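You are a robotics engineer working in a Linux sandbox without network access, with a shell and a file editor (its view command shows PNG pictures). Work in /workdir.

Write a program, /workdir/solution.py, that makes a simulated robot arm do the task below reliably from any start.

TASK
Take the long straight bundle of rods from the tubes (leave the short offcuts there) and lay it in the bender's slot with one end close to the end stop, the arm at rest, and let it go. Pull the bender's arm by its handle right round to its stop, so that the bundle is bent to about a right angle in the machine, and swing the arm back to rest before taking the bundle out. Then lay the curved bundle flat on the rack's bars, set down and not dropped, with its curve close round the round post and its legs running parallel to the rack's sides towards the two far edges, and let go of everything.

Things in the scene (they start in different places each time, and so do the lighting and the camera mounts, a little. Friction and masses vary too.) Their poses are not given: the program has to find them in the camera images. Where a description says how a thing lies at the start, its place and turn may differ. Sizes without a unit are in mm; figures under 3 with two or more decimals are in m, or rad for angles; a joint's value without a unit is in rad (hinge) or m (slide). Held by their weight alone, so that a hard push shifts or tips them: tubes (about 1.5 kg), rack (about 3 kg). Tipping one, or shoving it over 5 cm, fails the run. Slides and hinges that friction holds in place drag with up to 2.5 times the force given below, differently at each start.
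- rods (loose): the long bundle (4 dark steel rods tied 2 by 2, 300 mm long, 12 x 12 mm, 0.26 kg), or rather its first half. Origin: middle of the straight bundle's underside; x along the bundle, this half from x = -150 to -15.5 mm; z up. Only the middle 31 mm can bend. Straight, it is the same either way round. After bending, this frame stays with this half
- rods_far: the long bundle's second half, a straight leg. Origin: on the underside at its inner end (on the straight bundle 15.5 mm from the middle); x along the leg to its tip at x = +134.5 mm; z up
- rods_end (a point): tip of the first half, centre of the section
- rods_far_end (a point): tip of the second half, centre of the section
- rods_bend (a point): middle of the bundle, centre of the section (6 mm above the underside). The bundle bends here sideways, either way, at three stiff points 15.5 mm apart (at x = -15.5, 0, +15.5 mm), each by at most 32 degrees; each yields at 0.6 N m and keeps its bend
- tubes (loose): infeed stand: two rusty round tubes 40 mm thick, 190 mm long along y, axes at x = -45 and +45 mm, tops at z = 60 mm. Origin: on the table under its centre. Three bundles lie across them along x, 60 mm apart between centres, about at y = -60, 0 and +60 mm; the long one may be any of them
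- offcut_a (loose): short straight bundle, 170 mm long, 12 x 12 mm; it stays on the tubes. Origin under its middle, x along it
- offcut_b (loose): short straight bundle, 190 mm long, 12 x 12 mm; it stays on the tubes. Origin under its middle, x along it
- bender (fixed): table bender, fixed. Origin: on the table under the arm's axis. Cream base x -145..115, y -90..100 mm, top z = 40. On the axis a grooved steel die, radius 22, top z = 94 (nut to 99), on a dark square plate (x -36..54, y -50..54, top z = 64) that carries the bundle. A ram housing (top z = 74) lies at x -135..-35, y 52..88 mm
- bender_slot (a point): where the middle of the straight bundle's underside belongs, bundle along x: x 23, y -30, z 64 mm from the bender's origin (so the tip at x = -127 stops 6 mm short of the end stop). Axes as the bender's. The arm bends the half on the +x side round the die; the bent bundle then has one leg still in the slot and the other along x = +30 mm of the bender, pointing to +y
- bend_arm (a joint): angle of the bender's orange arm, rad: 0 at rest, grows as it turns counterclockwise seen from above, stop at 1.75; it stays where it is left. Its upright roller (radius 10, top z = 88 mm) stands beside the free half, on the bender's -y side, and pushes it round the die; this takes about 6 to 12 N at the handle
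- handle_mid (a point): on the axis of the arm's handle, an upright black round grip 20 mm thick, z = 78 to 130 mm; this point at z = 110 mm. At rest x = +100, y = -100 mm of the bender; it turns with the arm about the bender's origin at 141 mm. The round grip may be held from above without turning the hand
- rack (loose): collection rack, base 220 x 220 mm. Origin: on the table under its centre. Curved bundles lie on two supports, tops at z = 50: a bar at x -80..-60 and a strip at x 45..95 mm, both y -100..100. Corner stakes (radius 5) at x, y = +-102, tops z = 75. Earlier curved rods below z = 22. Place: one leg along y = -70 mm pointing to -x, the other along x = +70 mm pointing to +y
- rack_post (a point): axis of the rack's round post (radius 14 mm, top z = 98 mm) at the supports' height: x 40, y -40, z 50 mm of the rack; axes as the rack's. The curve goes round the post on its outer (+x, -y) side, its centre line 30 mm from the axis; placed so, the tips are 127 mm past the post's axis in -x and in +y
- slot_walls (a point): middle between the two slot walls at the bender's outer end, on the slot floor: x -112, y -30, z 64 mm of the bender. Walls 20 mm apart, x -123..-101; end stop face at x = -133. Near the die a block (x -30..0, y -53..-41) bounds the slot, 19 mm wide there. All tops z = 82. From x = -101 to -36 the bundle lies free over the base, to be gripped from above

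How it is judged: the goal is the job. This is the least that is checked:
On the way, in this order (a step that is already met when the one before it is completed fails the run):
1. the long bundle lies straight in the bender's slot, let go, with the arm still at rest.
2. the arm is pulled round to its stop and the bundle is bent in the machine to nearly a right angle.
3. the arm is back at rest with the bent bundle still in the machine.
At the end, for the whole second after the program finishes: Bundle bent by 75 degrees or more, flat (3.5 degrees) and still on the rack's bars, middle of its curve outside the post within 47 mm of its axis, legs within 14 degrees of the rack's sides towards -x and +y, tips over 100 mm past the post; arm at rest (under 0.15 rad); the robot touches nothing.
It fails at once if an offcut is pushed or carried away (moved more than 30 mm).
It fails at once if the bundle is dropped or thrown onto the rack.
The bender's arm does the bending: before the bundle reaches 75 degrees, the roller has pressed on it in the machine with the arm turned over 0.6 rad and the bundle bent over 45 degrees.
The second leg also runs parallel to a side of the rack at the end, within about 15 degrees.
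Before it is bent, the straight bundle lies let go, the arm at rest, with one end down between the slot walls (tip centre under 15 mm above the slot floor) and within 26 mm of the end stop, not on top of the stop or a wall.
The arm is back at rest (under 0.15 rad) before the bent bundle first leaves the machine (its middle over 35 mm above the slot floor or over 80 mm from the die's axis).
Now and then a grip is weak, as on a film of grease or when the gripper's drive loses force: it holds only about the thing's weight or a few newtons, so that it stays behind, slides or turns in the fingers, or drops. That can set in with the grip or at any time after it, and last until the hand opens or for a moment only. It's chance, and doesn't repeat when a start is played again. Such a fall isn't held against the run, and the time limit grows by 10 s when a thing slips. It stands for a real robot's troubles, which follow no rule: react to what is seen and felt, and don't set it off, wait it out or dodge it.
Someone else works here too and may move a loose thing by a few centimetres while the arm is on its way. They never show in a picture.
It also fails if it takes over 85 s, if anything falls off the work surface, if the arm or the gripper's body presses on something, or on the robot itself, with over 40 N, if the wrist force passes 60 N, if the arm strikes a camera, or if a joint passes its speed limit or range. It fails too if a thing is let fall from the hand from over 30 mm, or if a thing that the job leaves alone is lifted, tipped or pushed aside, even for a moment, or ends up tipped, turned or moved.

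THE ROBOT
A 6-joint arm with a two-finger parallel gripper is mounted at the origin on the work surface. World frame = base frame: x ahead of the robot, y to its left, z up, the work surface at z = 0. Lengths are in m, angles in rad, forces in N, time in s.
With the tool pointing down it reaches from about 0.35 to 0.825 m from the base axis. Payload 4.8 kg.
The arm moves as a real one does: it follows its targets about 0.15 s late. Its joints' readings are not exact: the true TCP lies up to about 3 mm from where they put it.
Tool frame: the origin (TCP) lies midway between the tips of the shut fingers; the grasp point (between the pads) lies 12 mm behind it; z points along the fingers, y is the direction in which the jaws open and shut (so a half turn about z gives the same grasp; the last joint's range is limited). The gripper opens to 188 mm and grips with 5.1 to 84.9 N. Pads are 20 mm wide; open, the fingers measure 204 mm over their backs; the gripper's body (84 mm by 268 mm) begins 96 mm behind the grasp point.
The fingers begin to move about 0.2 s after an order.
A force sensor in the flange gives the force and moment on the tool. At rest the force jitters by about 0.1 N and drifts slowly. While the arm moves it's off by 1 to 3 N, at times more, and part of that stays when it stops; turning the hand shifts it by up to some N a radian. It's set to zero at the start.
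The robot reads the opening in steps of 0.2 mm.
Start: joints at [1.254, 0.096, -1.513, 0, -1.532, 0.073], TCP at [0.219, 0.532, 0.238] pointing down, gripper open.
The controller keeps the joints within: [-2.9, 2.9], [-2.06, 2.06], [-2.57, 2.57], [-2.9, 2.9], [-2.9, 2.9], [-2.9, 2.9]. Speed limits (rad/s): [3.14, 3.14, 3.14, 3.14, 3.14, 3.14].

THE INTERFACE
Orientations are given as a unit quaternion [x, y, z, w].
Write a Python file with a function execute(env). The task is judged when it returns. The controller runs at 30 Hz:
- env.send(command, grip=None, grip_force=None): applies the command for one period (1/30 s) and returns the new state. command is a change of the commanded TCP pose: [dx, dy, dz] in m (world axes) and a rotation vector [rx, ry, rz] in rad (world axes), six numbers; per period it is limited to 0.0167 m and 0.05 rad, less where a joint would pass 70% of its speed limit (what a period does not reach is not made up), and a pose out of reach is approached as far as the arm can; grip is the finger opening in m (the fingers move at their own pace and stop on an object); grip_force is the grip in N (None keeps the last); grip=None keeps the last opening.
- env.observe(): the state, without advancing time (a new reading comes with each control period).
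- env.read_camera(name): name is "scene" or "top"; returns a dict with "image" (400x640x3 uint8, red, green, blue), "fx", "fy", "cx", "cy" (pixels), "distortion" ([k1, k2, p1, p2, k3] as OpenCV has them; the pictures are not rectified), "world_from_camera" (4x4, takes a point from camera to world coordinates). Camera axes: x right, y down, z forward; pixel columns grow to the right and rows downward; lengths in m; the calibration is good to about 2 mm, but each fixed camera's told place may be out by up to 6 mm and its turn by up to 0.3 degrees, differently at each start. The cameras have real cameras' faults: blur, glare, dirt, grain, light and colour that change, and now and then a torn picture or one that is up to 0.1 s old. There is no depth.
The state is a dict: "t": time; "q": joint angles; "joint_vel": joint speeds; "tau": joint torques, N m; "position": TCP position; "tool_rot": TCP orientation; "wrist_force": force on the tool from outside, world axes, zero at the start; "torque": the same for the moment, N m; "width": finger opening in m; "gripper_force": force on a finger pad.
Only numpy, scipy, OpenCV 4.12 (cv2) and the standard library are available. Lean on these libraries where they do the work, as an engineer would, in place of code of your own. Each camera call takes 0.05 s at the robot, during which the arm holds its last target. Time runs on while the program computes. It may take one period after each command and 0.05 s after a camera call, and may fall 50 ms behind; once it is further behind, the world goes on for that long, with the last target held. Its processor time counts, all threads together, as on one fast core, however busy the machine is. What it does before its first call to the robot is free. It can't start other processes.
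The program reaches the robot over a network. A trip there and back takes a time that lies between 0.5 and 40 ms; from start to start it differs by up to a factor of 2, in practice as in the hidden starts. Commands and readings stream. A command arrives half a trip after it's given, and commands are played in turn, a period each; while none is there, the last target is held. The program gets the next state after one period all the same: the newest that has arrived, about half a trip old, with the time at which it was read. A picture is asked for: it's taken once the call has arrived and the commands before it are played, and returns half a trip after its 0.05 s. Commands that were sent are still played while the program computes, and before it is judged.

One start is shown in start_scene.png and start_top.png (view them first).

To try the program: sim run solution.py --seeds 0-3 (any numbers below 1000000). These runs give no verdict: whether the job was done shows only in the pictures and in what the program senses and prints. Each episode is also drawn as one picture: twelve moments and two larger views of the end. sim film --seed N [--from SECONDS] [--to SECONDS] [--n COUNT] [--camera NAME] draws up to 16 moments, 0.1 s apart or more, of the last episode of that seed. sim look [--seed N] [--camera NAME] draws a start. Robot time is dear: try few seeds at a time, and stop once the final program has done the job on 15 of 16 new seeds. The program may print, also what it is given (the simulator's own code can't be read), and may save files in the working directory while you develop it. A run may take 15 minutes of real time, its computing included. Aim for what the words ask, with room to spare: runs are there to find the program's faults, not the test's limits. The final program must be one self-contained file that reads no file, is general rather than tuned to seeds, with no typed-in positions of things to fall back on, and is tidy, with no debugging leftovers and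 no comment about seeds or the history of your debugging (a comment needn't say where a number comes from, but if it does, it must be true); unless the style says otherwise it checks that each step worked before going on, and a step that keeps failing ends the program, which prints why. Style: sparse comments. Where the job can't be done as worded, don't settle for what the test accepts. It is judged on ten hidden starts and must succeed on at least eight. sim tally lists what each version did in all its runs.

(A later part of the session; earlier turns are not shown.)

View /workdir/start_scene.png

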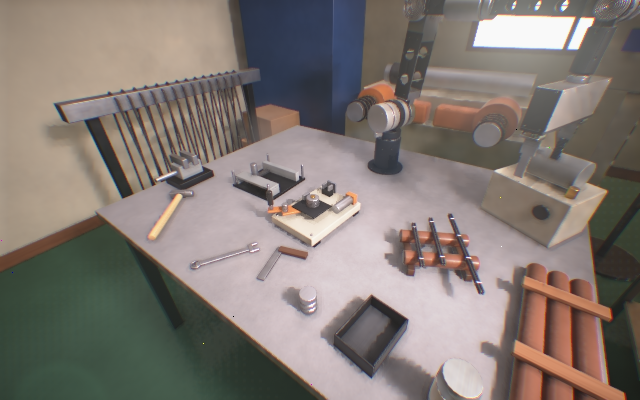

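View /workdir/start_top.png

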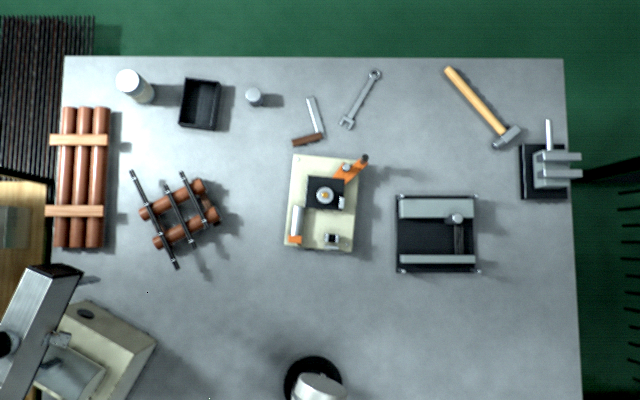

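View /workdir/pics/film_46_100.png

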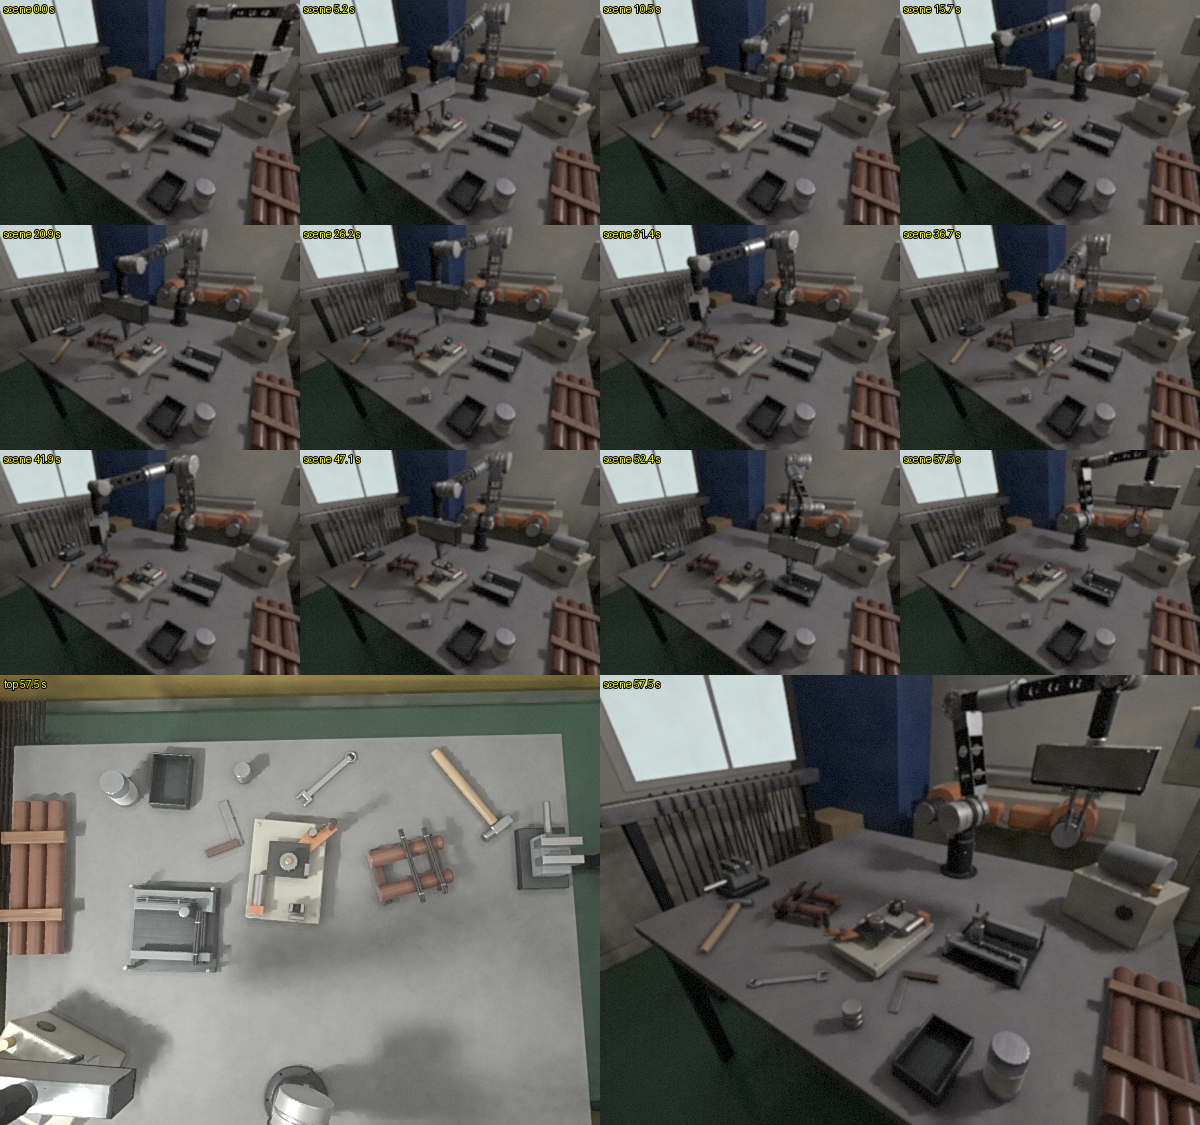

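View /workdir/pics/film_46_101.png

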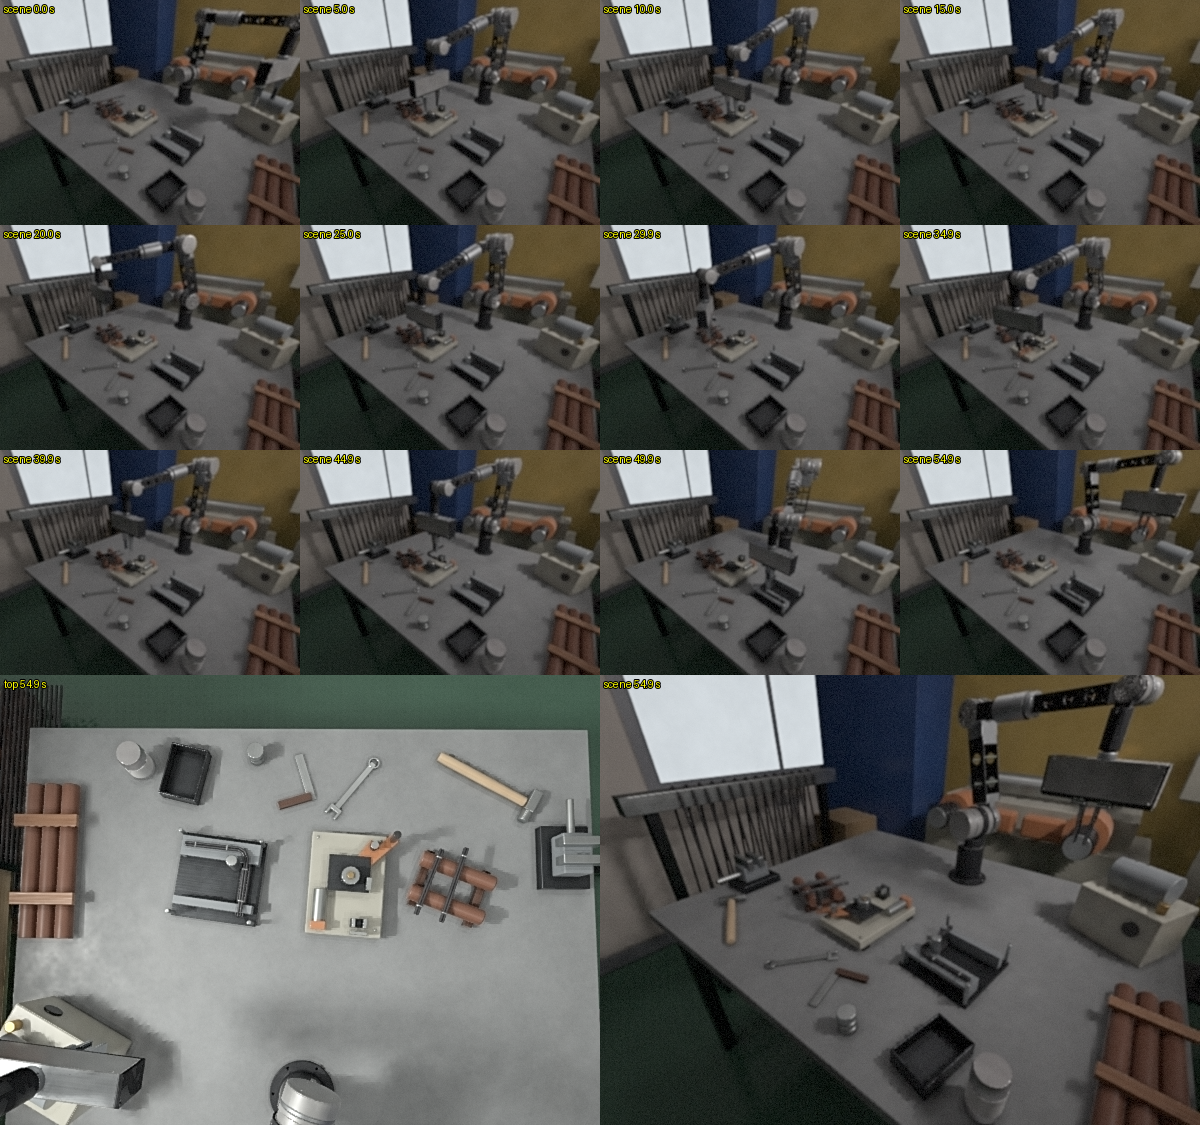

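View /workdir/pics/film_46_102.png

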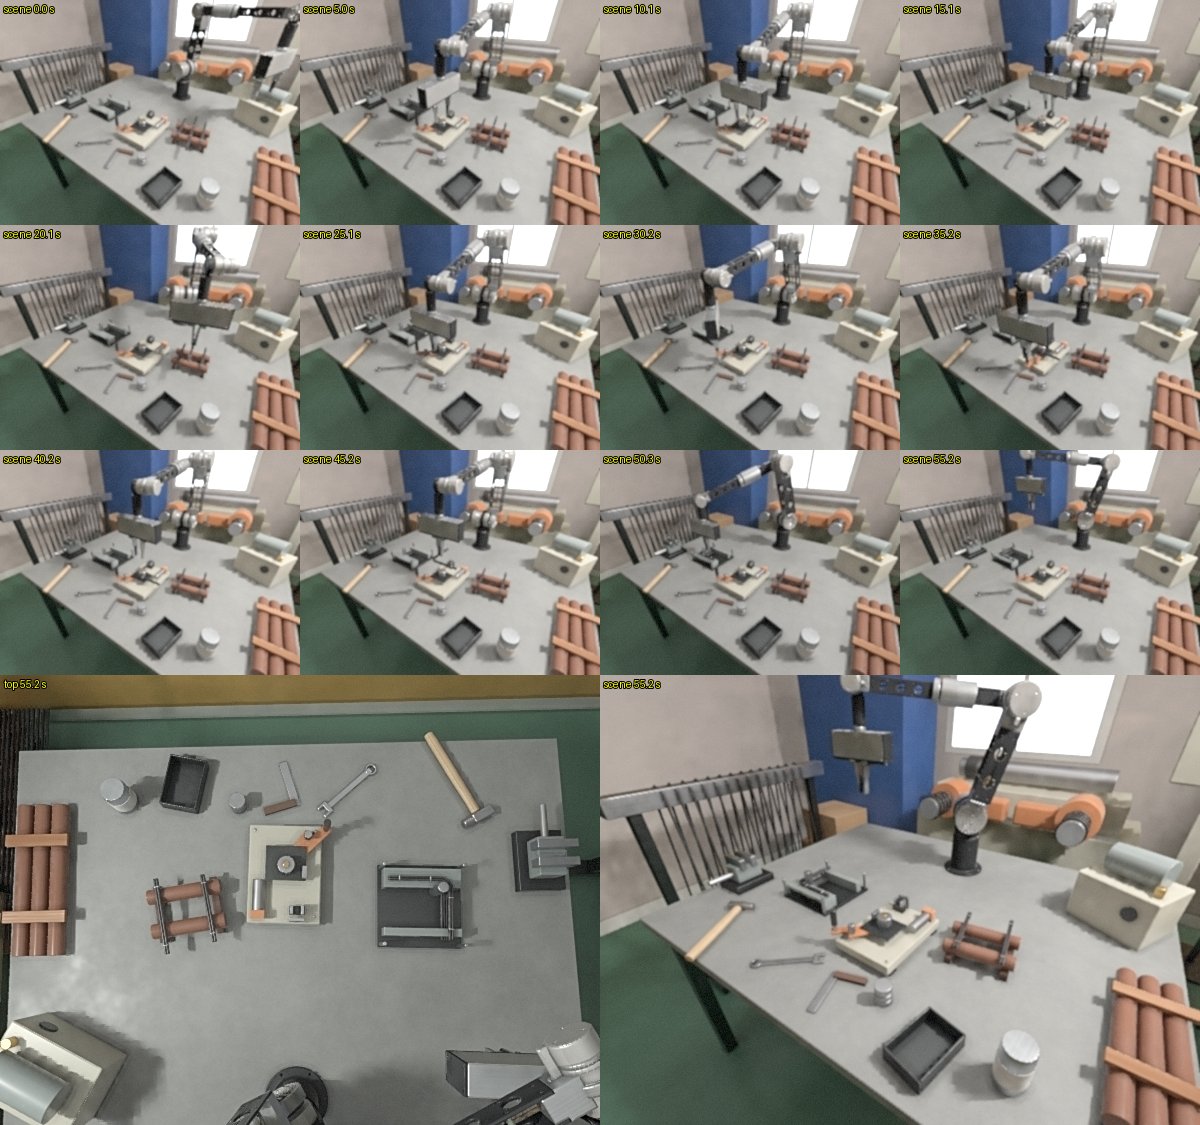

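```bash
cd /workdir && sim run solution.py --seeds 103-106
```

```text
seed 103: ran (55.57 s, 1.76 s of it while the program computed)
  peaks (forces smoothed over 0.04 s; joint_speed as a share of its limit): {'wrist_N': 30.65, 'joint_speed': 0.43}; upsets: ['rack was moved 18 mm at 3.0 s']
  printed:
    Done: the bent bundle lies on the rack.
seed 104: ran (54.78 s, 1.77 s of it while the program computed)
  peaks (forces smoothed over 0.04 s; joint_speed as a share of its limit): {'wrist_N': 36.98, 'joint_speed': 0.43}
  printed:
    Done: the bent bundle lies on the rack.
seed 105: ran (55.23 s, 1.93 s of it while the program computed)
  peaks (forces smoothed over 0.04 s; joint_speed as a share of its limit): {'wrist_N': 32.01, 'joint_speed': 0.43}; upsets: ['rack was moved 29 mm at 27.1 s']
  printed:
    Done: the bent bundle lies on the rack.
seed 106: ran (55.56 s, 1.8 s of it while the program computed)
  peaks (forces smoothed over 0.04 s; joint_speed as a share of its limit): {'wrist_N': 32.25, 'joint_speed': 0.43}
  printed:
    Done: the bent bundle lies on the rack.
seed 103 drawn, picture: /workdir/pics/film_50_103.png
seed 104 drawn, picture: /workdir/pics/film_50_104.png
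seed 105 drawn, picture: /workdir/pics/film_50_105.png
seed 106 drawn, picture: /workdir/pics/film_50_106.png
4 run
```

```bash
cd /workdir && cat > ends.py <<'EOF'
import sys,glob,cv2,numpy as np
t=[]
for s in sys.argv[1:]:
    f=sorted(glob.glob(f'pics/film_*_{s}.png'),key=lambda f:int(f.split('_')[1]))[-1]
    im=cv2.imread(f)[675:,:]
    a=cv2.resize(im[90:350,70:550],None,fx=2,fy=2,interpolation=cv2.INTER_CUBIC)
    b=cv2.resize(im[130:390,720:1100],None,fx=2,fy=2,interpolation=cv2.INTER_CUBIC)
    r=np.hstack([a,b]);cv2.putText(r,s,(10,30),0,1,(0,255,255),2);t.append(r)
cv2.imwrite('a.png',np.vstack(t))
EOF
python3 ends.py 103 104 105 106
```

View /workdir/a.png

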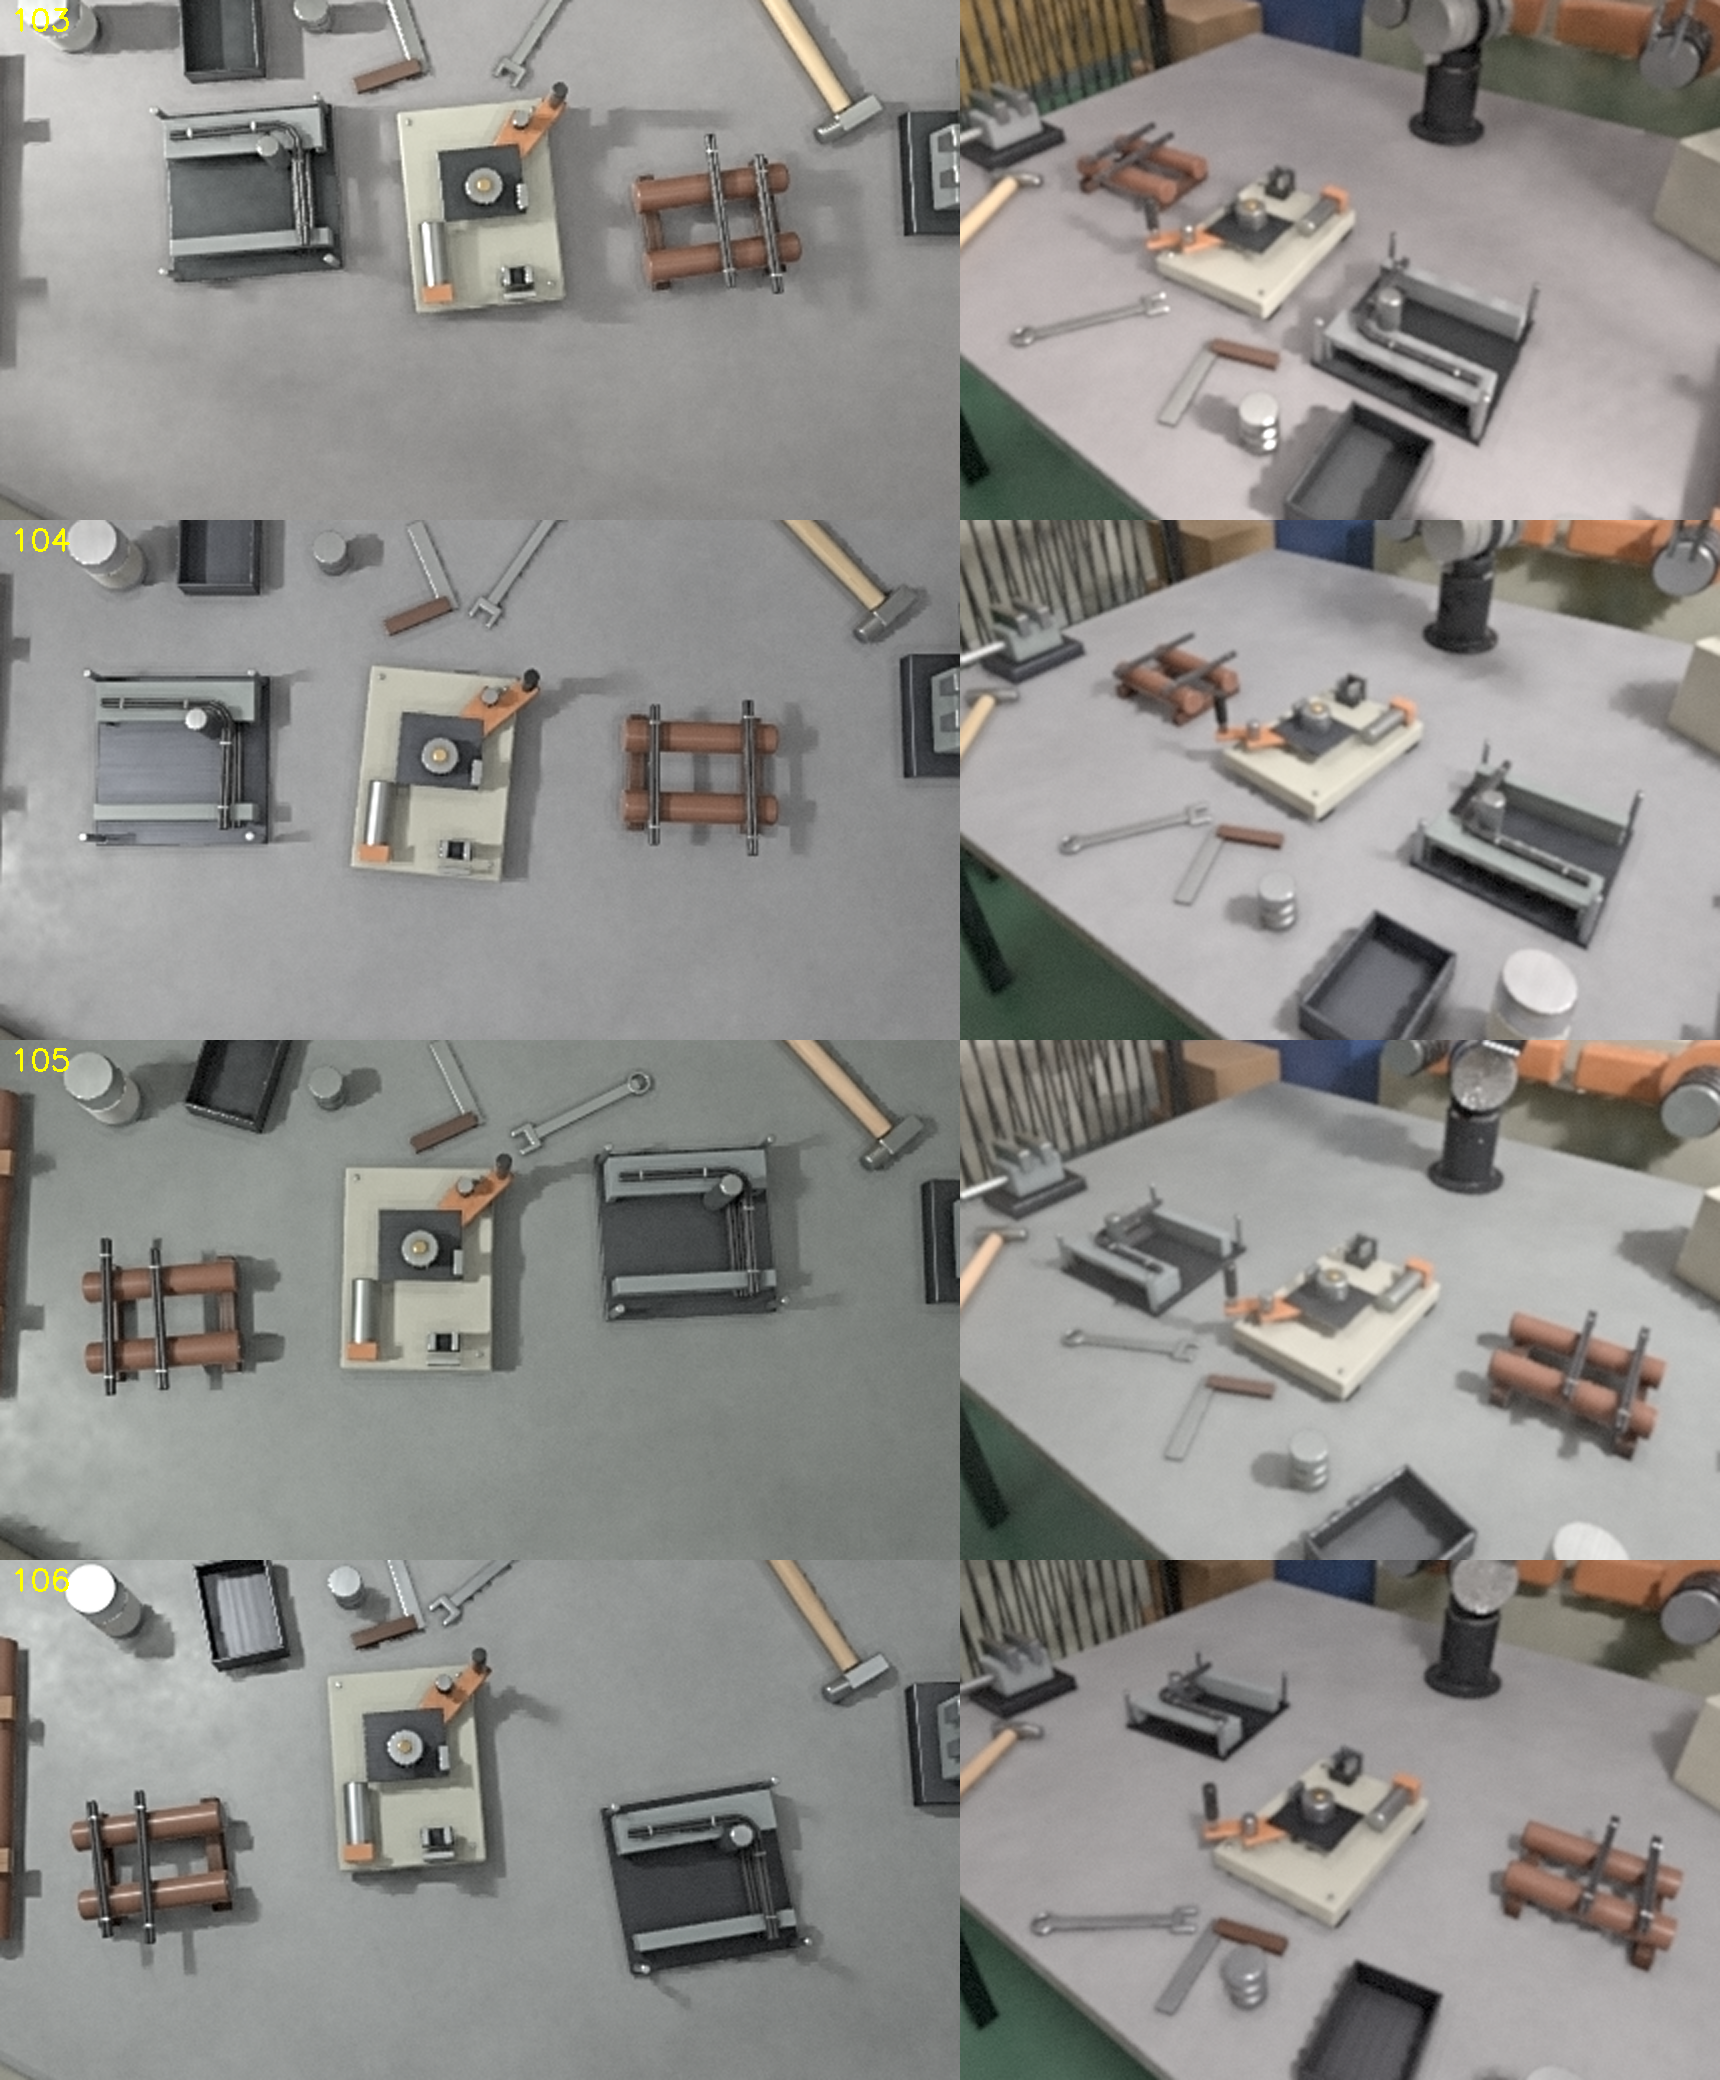

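```bash
cd /workdir && sim run solution.py --seeds 107-110 && python3 ends.py 107 108 109 110
```

View /workdir/a.png

```text
seed 107: ran (56.83 s, 1.57 s of it while the program computed)
  peaks (forces smoothed over 0.04 s; joint_speed as a share of its limit): {'wrist_N': 32.31, 'joint_speed': 0.43}
  printed:
    Done: the bent bundle lies on the rack.
seed 108: ran (56.48 s, 1.8 s of it while the program computed)
  peaks (forces smoothed over 0.04 s; joint_speed as a share of its limit): {'wrist_N': 30.72, 'joint_speed': 0.43}; upsets: ['rack was moved 27 mm at 11.5 s']
  printed:
    Done: the bent bundle lies on the rack.
seed 109: ran (55.72 s, 1.88 s of it while the program computed)
  peaks (forces smoothed over 0.04 s; joint_speed as a share of its limit): {'wrist_N': 25.65, 'joint_speed': 0.43}
  printed:
    Done: the bent bundle lies on the rack.
seed 110: ran (55.85 s, 1.9 s of it while the program computed)
  peaks (forces smoothed over 0.04 s; joint_speed as a share of its limit): {'wrist_N': 39.03, 'joint_speed': 0.43}
  printed:
    Done: the bent bundle lies on the rack.
seed 107 drawn, picture: /workdir/pics/film_54_107.png
seed 108 drawn, picture: /workdir/pics/film_54_108.png
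seed 109 drawn, picture: /workdir/pics/film_54_109.png
seed 110 drawn, picture: /workdir/pics/film_54_110.png
4 run
```

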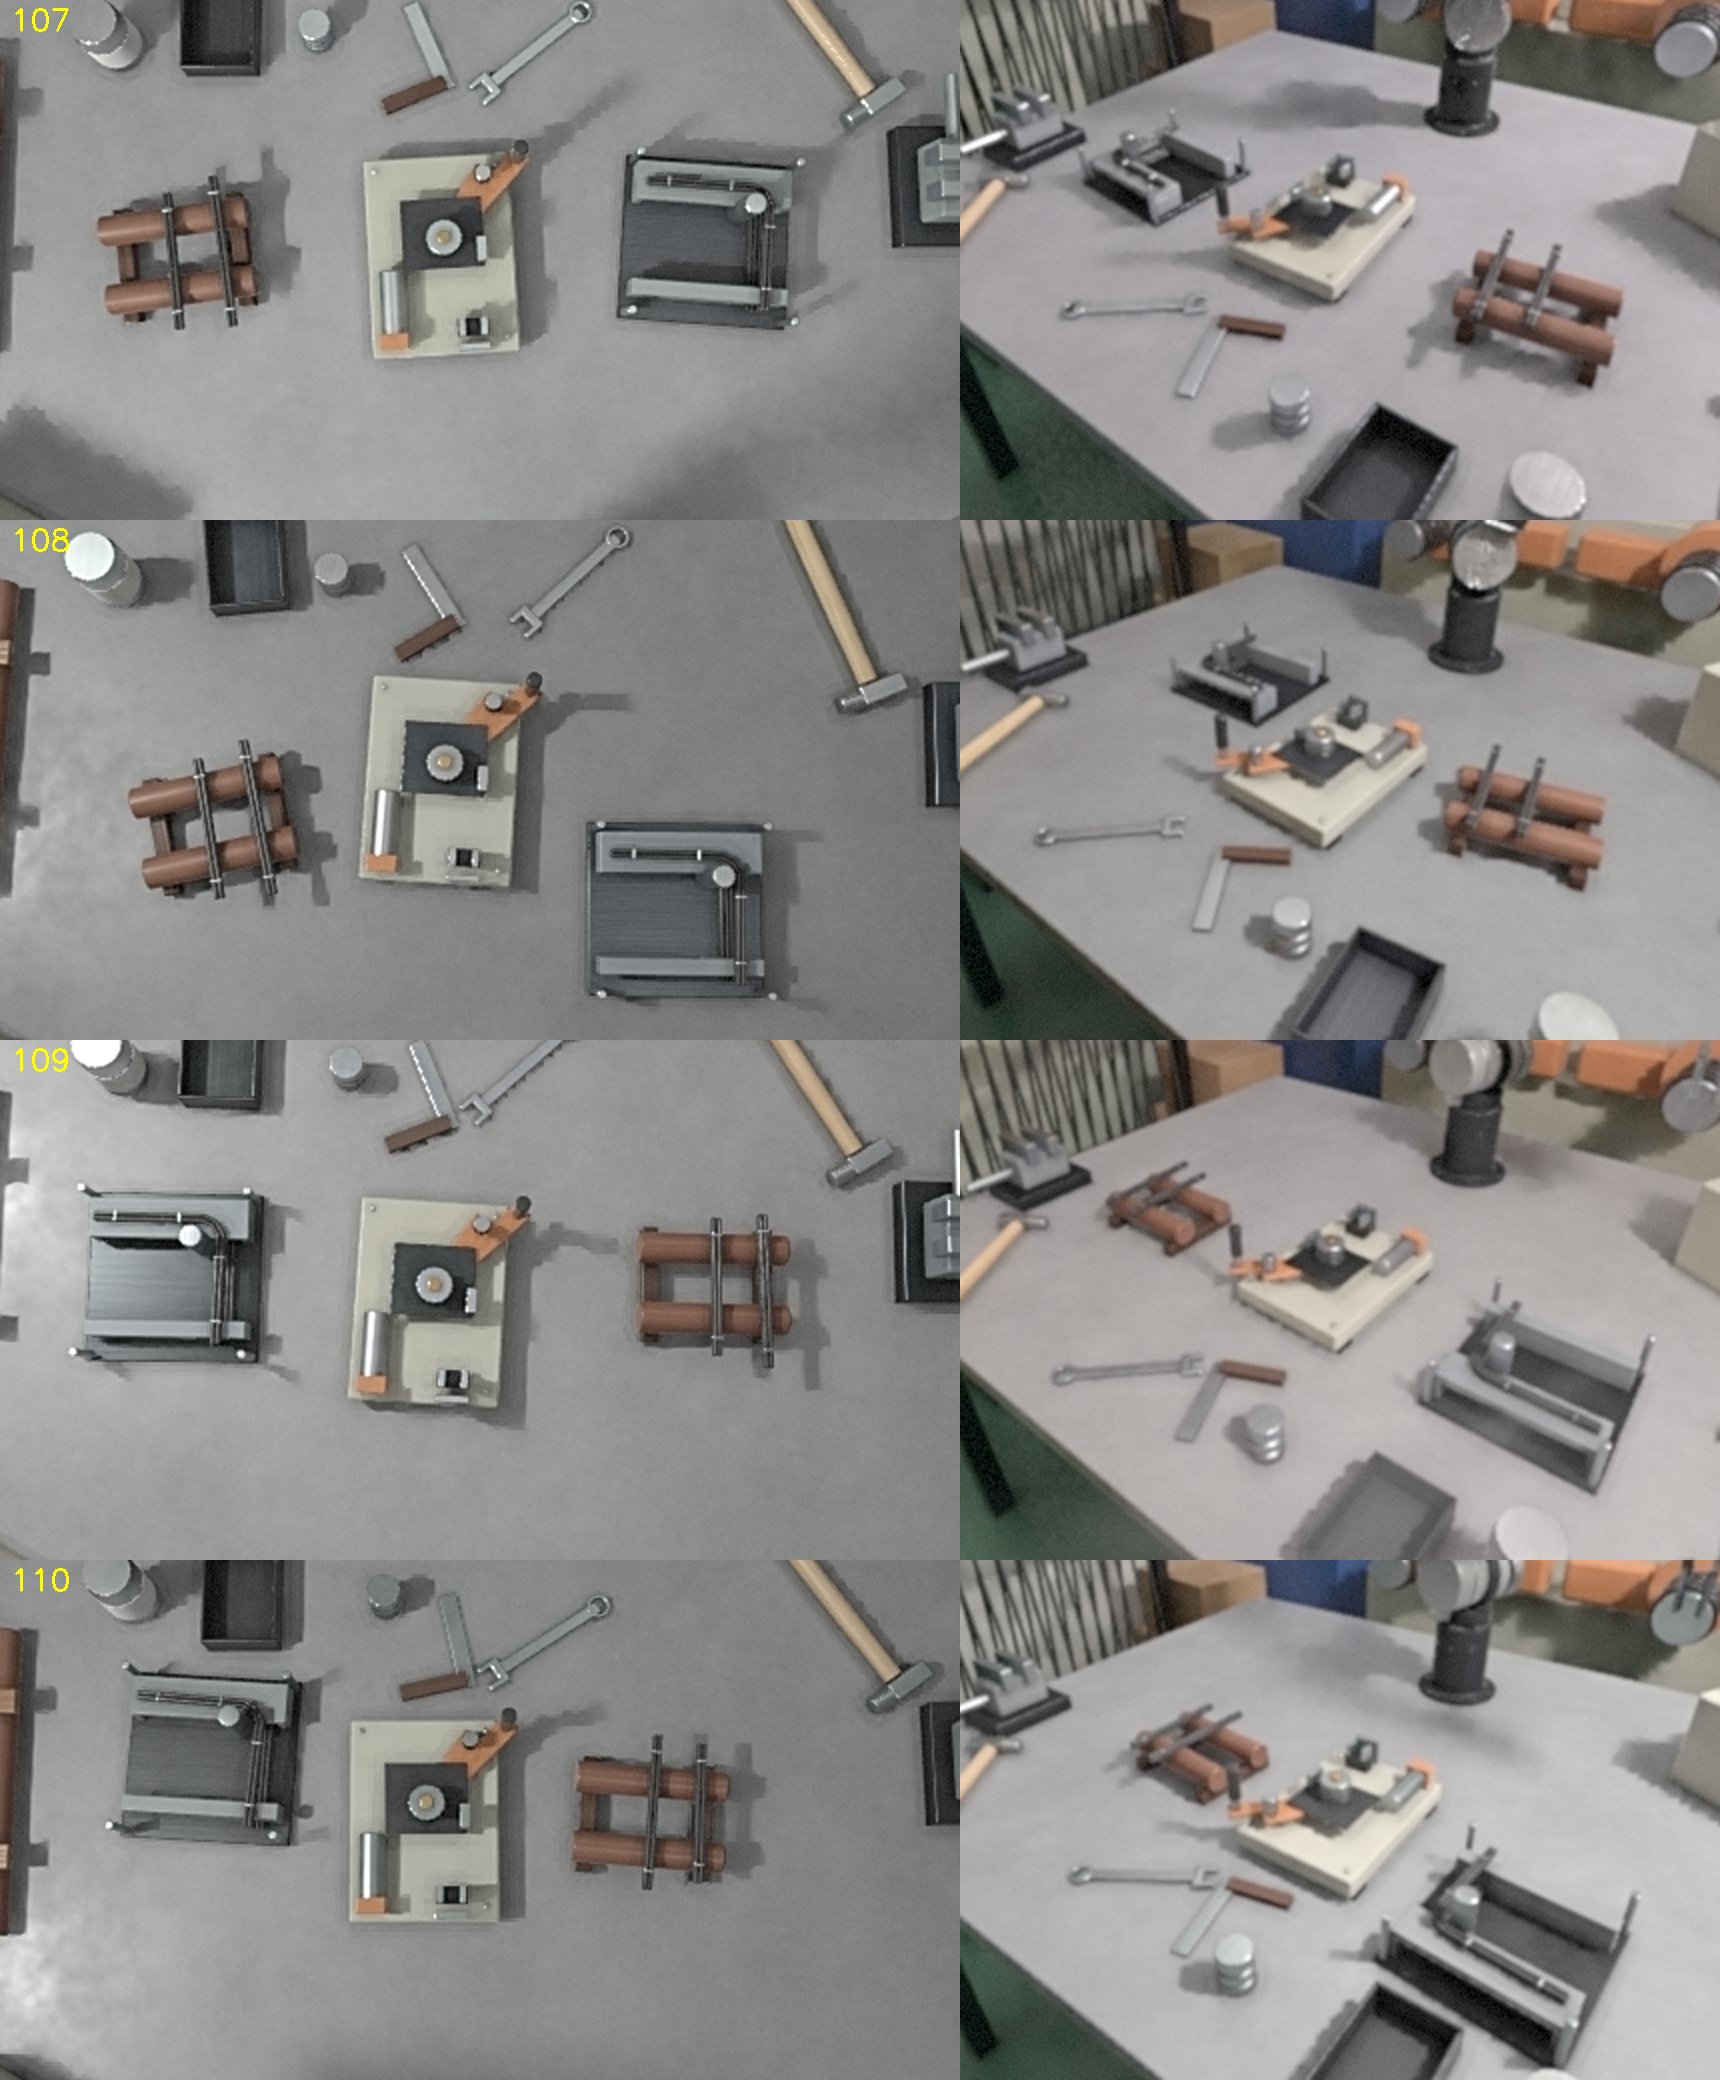

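```bash
cd /workdir && sim run solution.py --seeds 111-115 && python3 ends.py 111 112 113 114 115
```

View /workdir/a.png

```text
seed 111: ran (57.19 s, 1.85 s of it while the program computed)
  peaks (forces smoothed over 0.04 s; joint_speed as a share of its limit): {'wrist_N': 28.14, 'joint_speed': 0.43}
  printed:
    Done: the bent bundle lies on the rack.
seed 112: ran (54.03 s, 1.74 s of it while the program computed)
  peaks (forces smoothed over 0.04 s; joint_speed as a share of its limit): {'wrist_N': 29.22, 'joint_speed': 0.43}
  printed:
    Done: the bent bundle lies on the rack.
seed 113: ran (56.08 s, 2.07 s of it while the program computed)
  peaks (forces smoothed over 0.04 s; joint_speed as a share of its limit): {'wrist_N': 30.63, 'joint_speed': 0.43}
  printed:
    Done: the bent bundle lies on the rack.
seed 114: ran (55.51 s, 2.06 s of it while the program computed)
  peaks (forces smoothed over 0.04 s; joint_speed as a share of its limit): {'wrist_N': 35.48, 'joint_speed': 0.43}
  printed:
    Done: the bent bundle lies on the rack.
seed 115: ran (54.88 s, 1.52 s of it while the program computed)
  peaks (forces smoothed over 0.04 s; joint_speed as a share of its limit): {'wrist_N': 30.86, 'joint_speed': 0.43}
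  printed:
    Done: the bent bundle lies on the rack.
seed 111 drawn, picture: /workdir/pics/film_59_111.png
seed 112 drawn, picture: /workdir/pics/film_59_112.png
seed 113 drawn, picture: /workdir/pics/film_59_113.png
seed 114 drawn, picture: /workdir/pics/film_59_114.png
seed 115 drawn, picture: /workdir/pics/film_59_115.png
5 run
```

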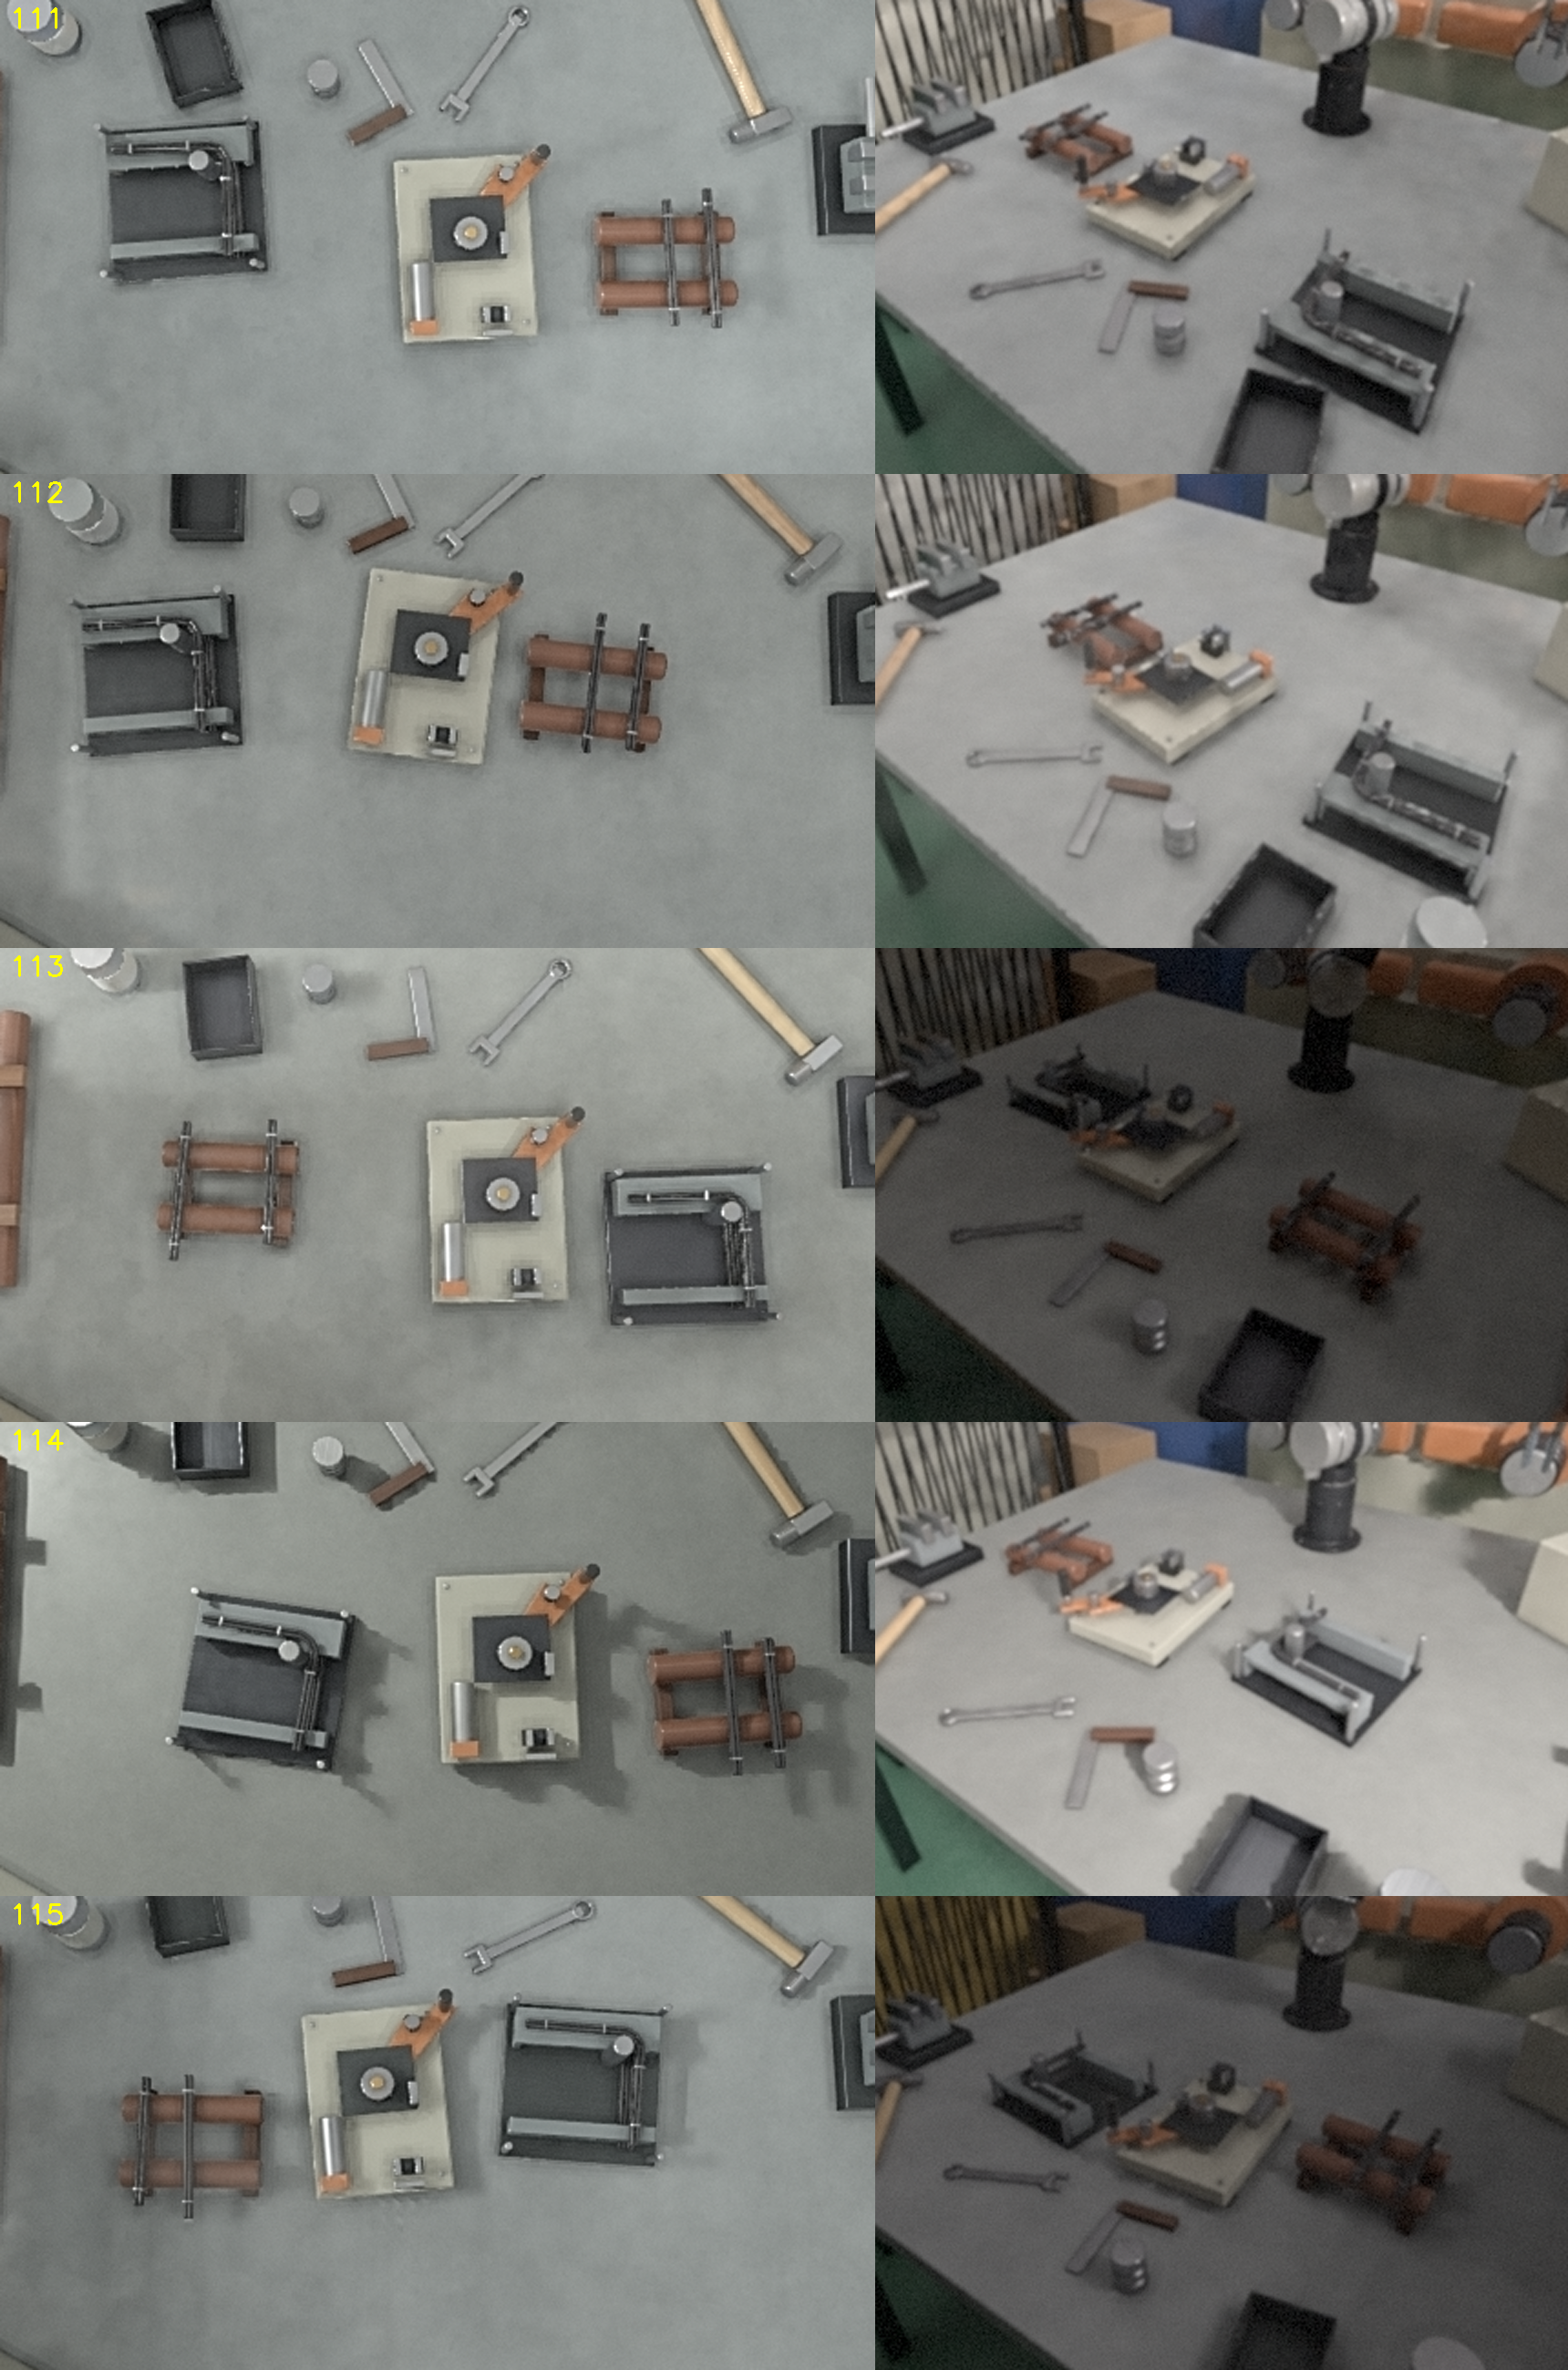

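```bash
cd /workdir && sim tally | tail -30; sim film --seed 110 --from 26 --to 46 --n 12 --camera top; grep -n "#\|print(\|open(\"\|import " solution.py
```

```text
versions 1-4: 16 runs
version 5, dev.py: 6 runs, on seeds 0-5; peak wrist force 32 N, highest fall 0 mm, largest shift of a thing to be left alone 0 mm
version 6, dev.py: 4 runs, on seeds 6-9; peak wrist force 31 N, highest fall 0 mm, largest shift of a thing to be left alone 0 mm
version 7, inj_8.py: 1 runs, on seeds 8; peak wrist force 31 N, highest fall 55 mm, largest shift of a thing to be left alone 0 mm
version 8, inj_3.py: 1 runs, on seeds 3; peak wrist force 34 N, highest fall 76 mm, largest shift of a thing to be left alone 0 mm
version 9, inj_10.py: 1 runs, on seeds 10; peak wrist force 29 N, highest fall 0 mm, largest shift of a thing to be left alone 0 mm
version 10, inj_11.py: 1 runs, on seeds 11; peak wrist force 26 N, highest fall 0 mm, largest shift of a thing to be left alone 0 mm
version 11, inj_8.py: 5 runs, on seeds 8; peak wrist force 51 N, highest fall 63 mm, largest shift of a thing to be left alone 4 mm
version 12, inj_12.py: 2 runs, on seeds 12; peak wrist force 35 N, highest fall 76 mm, largest shift of a thing to be left alone 0 mm
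version 13, inj_13.py: 2 runs, on seeds 13; peak wrist force 32 N, highest fall 49 mm, largest shift of a thing to be left alone 0 mm
version 14, inj_15.py: 2 runs, on seeds 14-15; peak wrist force 42 N, highest fall 0 mm, largest shift of a thing to be left alone 0 mm
version 15, e2.py: 2 runs, on seeds 7; peak wrist force 36 N, highest fall 2 mm, largest shift of a thing to be left alone 0 mm
version 16, solution.py as it stands: 16 runs, on seeds 100-115; peak wrist force 39 N, highest fall 0 mm, largest shift of a thing to be left alone 0 mm
picture: /workdir/pics/part_5_110.png
6:import copy
7:import itertools
8:from collections import deque
10:import cv2
11:import numpy as np
12:from scipy.optimize import least_squares, linprog
13:from scipy.spatial.transform import Rotation as Rot
40:# ---------------------------------------------------------------- geometry
82:# ---------------------------------------------------------------- cameras and shapes
271:# What the fingers must keep clear of: (x0, x1, y0, y1, radius round that, top).
293:# ---------------------------------------------------------------- fitting
424:# ---------------------------------------------------------------- the robot
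444:        self.unloaded = None  # the wrist force before the grip, while a fixed thing holds the hand
445:        self.held_widths = None  # the range of openings in which the present grip holds
606:# ---------------------------------------------------------------- the job
612:        self.lost = False  # the bundle may have moved since it was last seen
629:                print(f"{self.arm.state['t']:.1f} s, {name}: {reason}")
801:        # A doubt has just been settled by a clear look, so it is not raised twice running.
854:                # The bundle may have sunk in the jaws by as much as the pads overlap it.
1007:                # The bundle bends only sideways, and after a fall it may lie on its side.
1056:        print("Done: the bent bundle lies on the rack.")
1058:        print(f"Stopped: {reason}.")
```

View /workdir/pics/part_5_110.png

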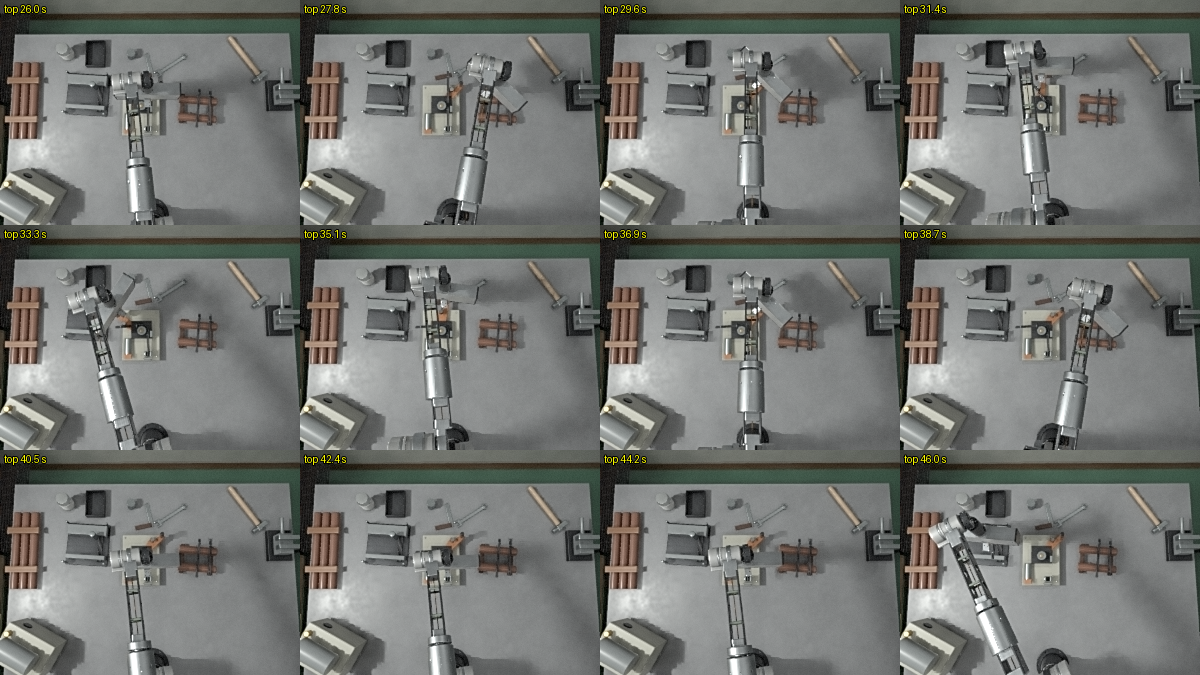

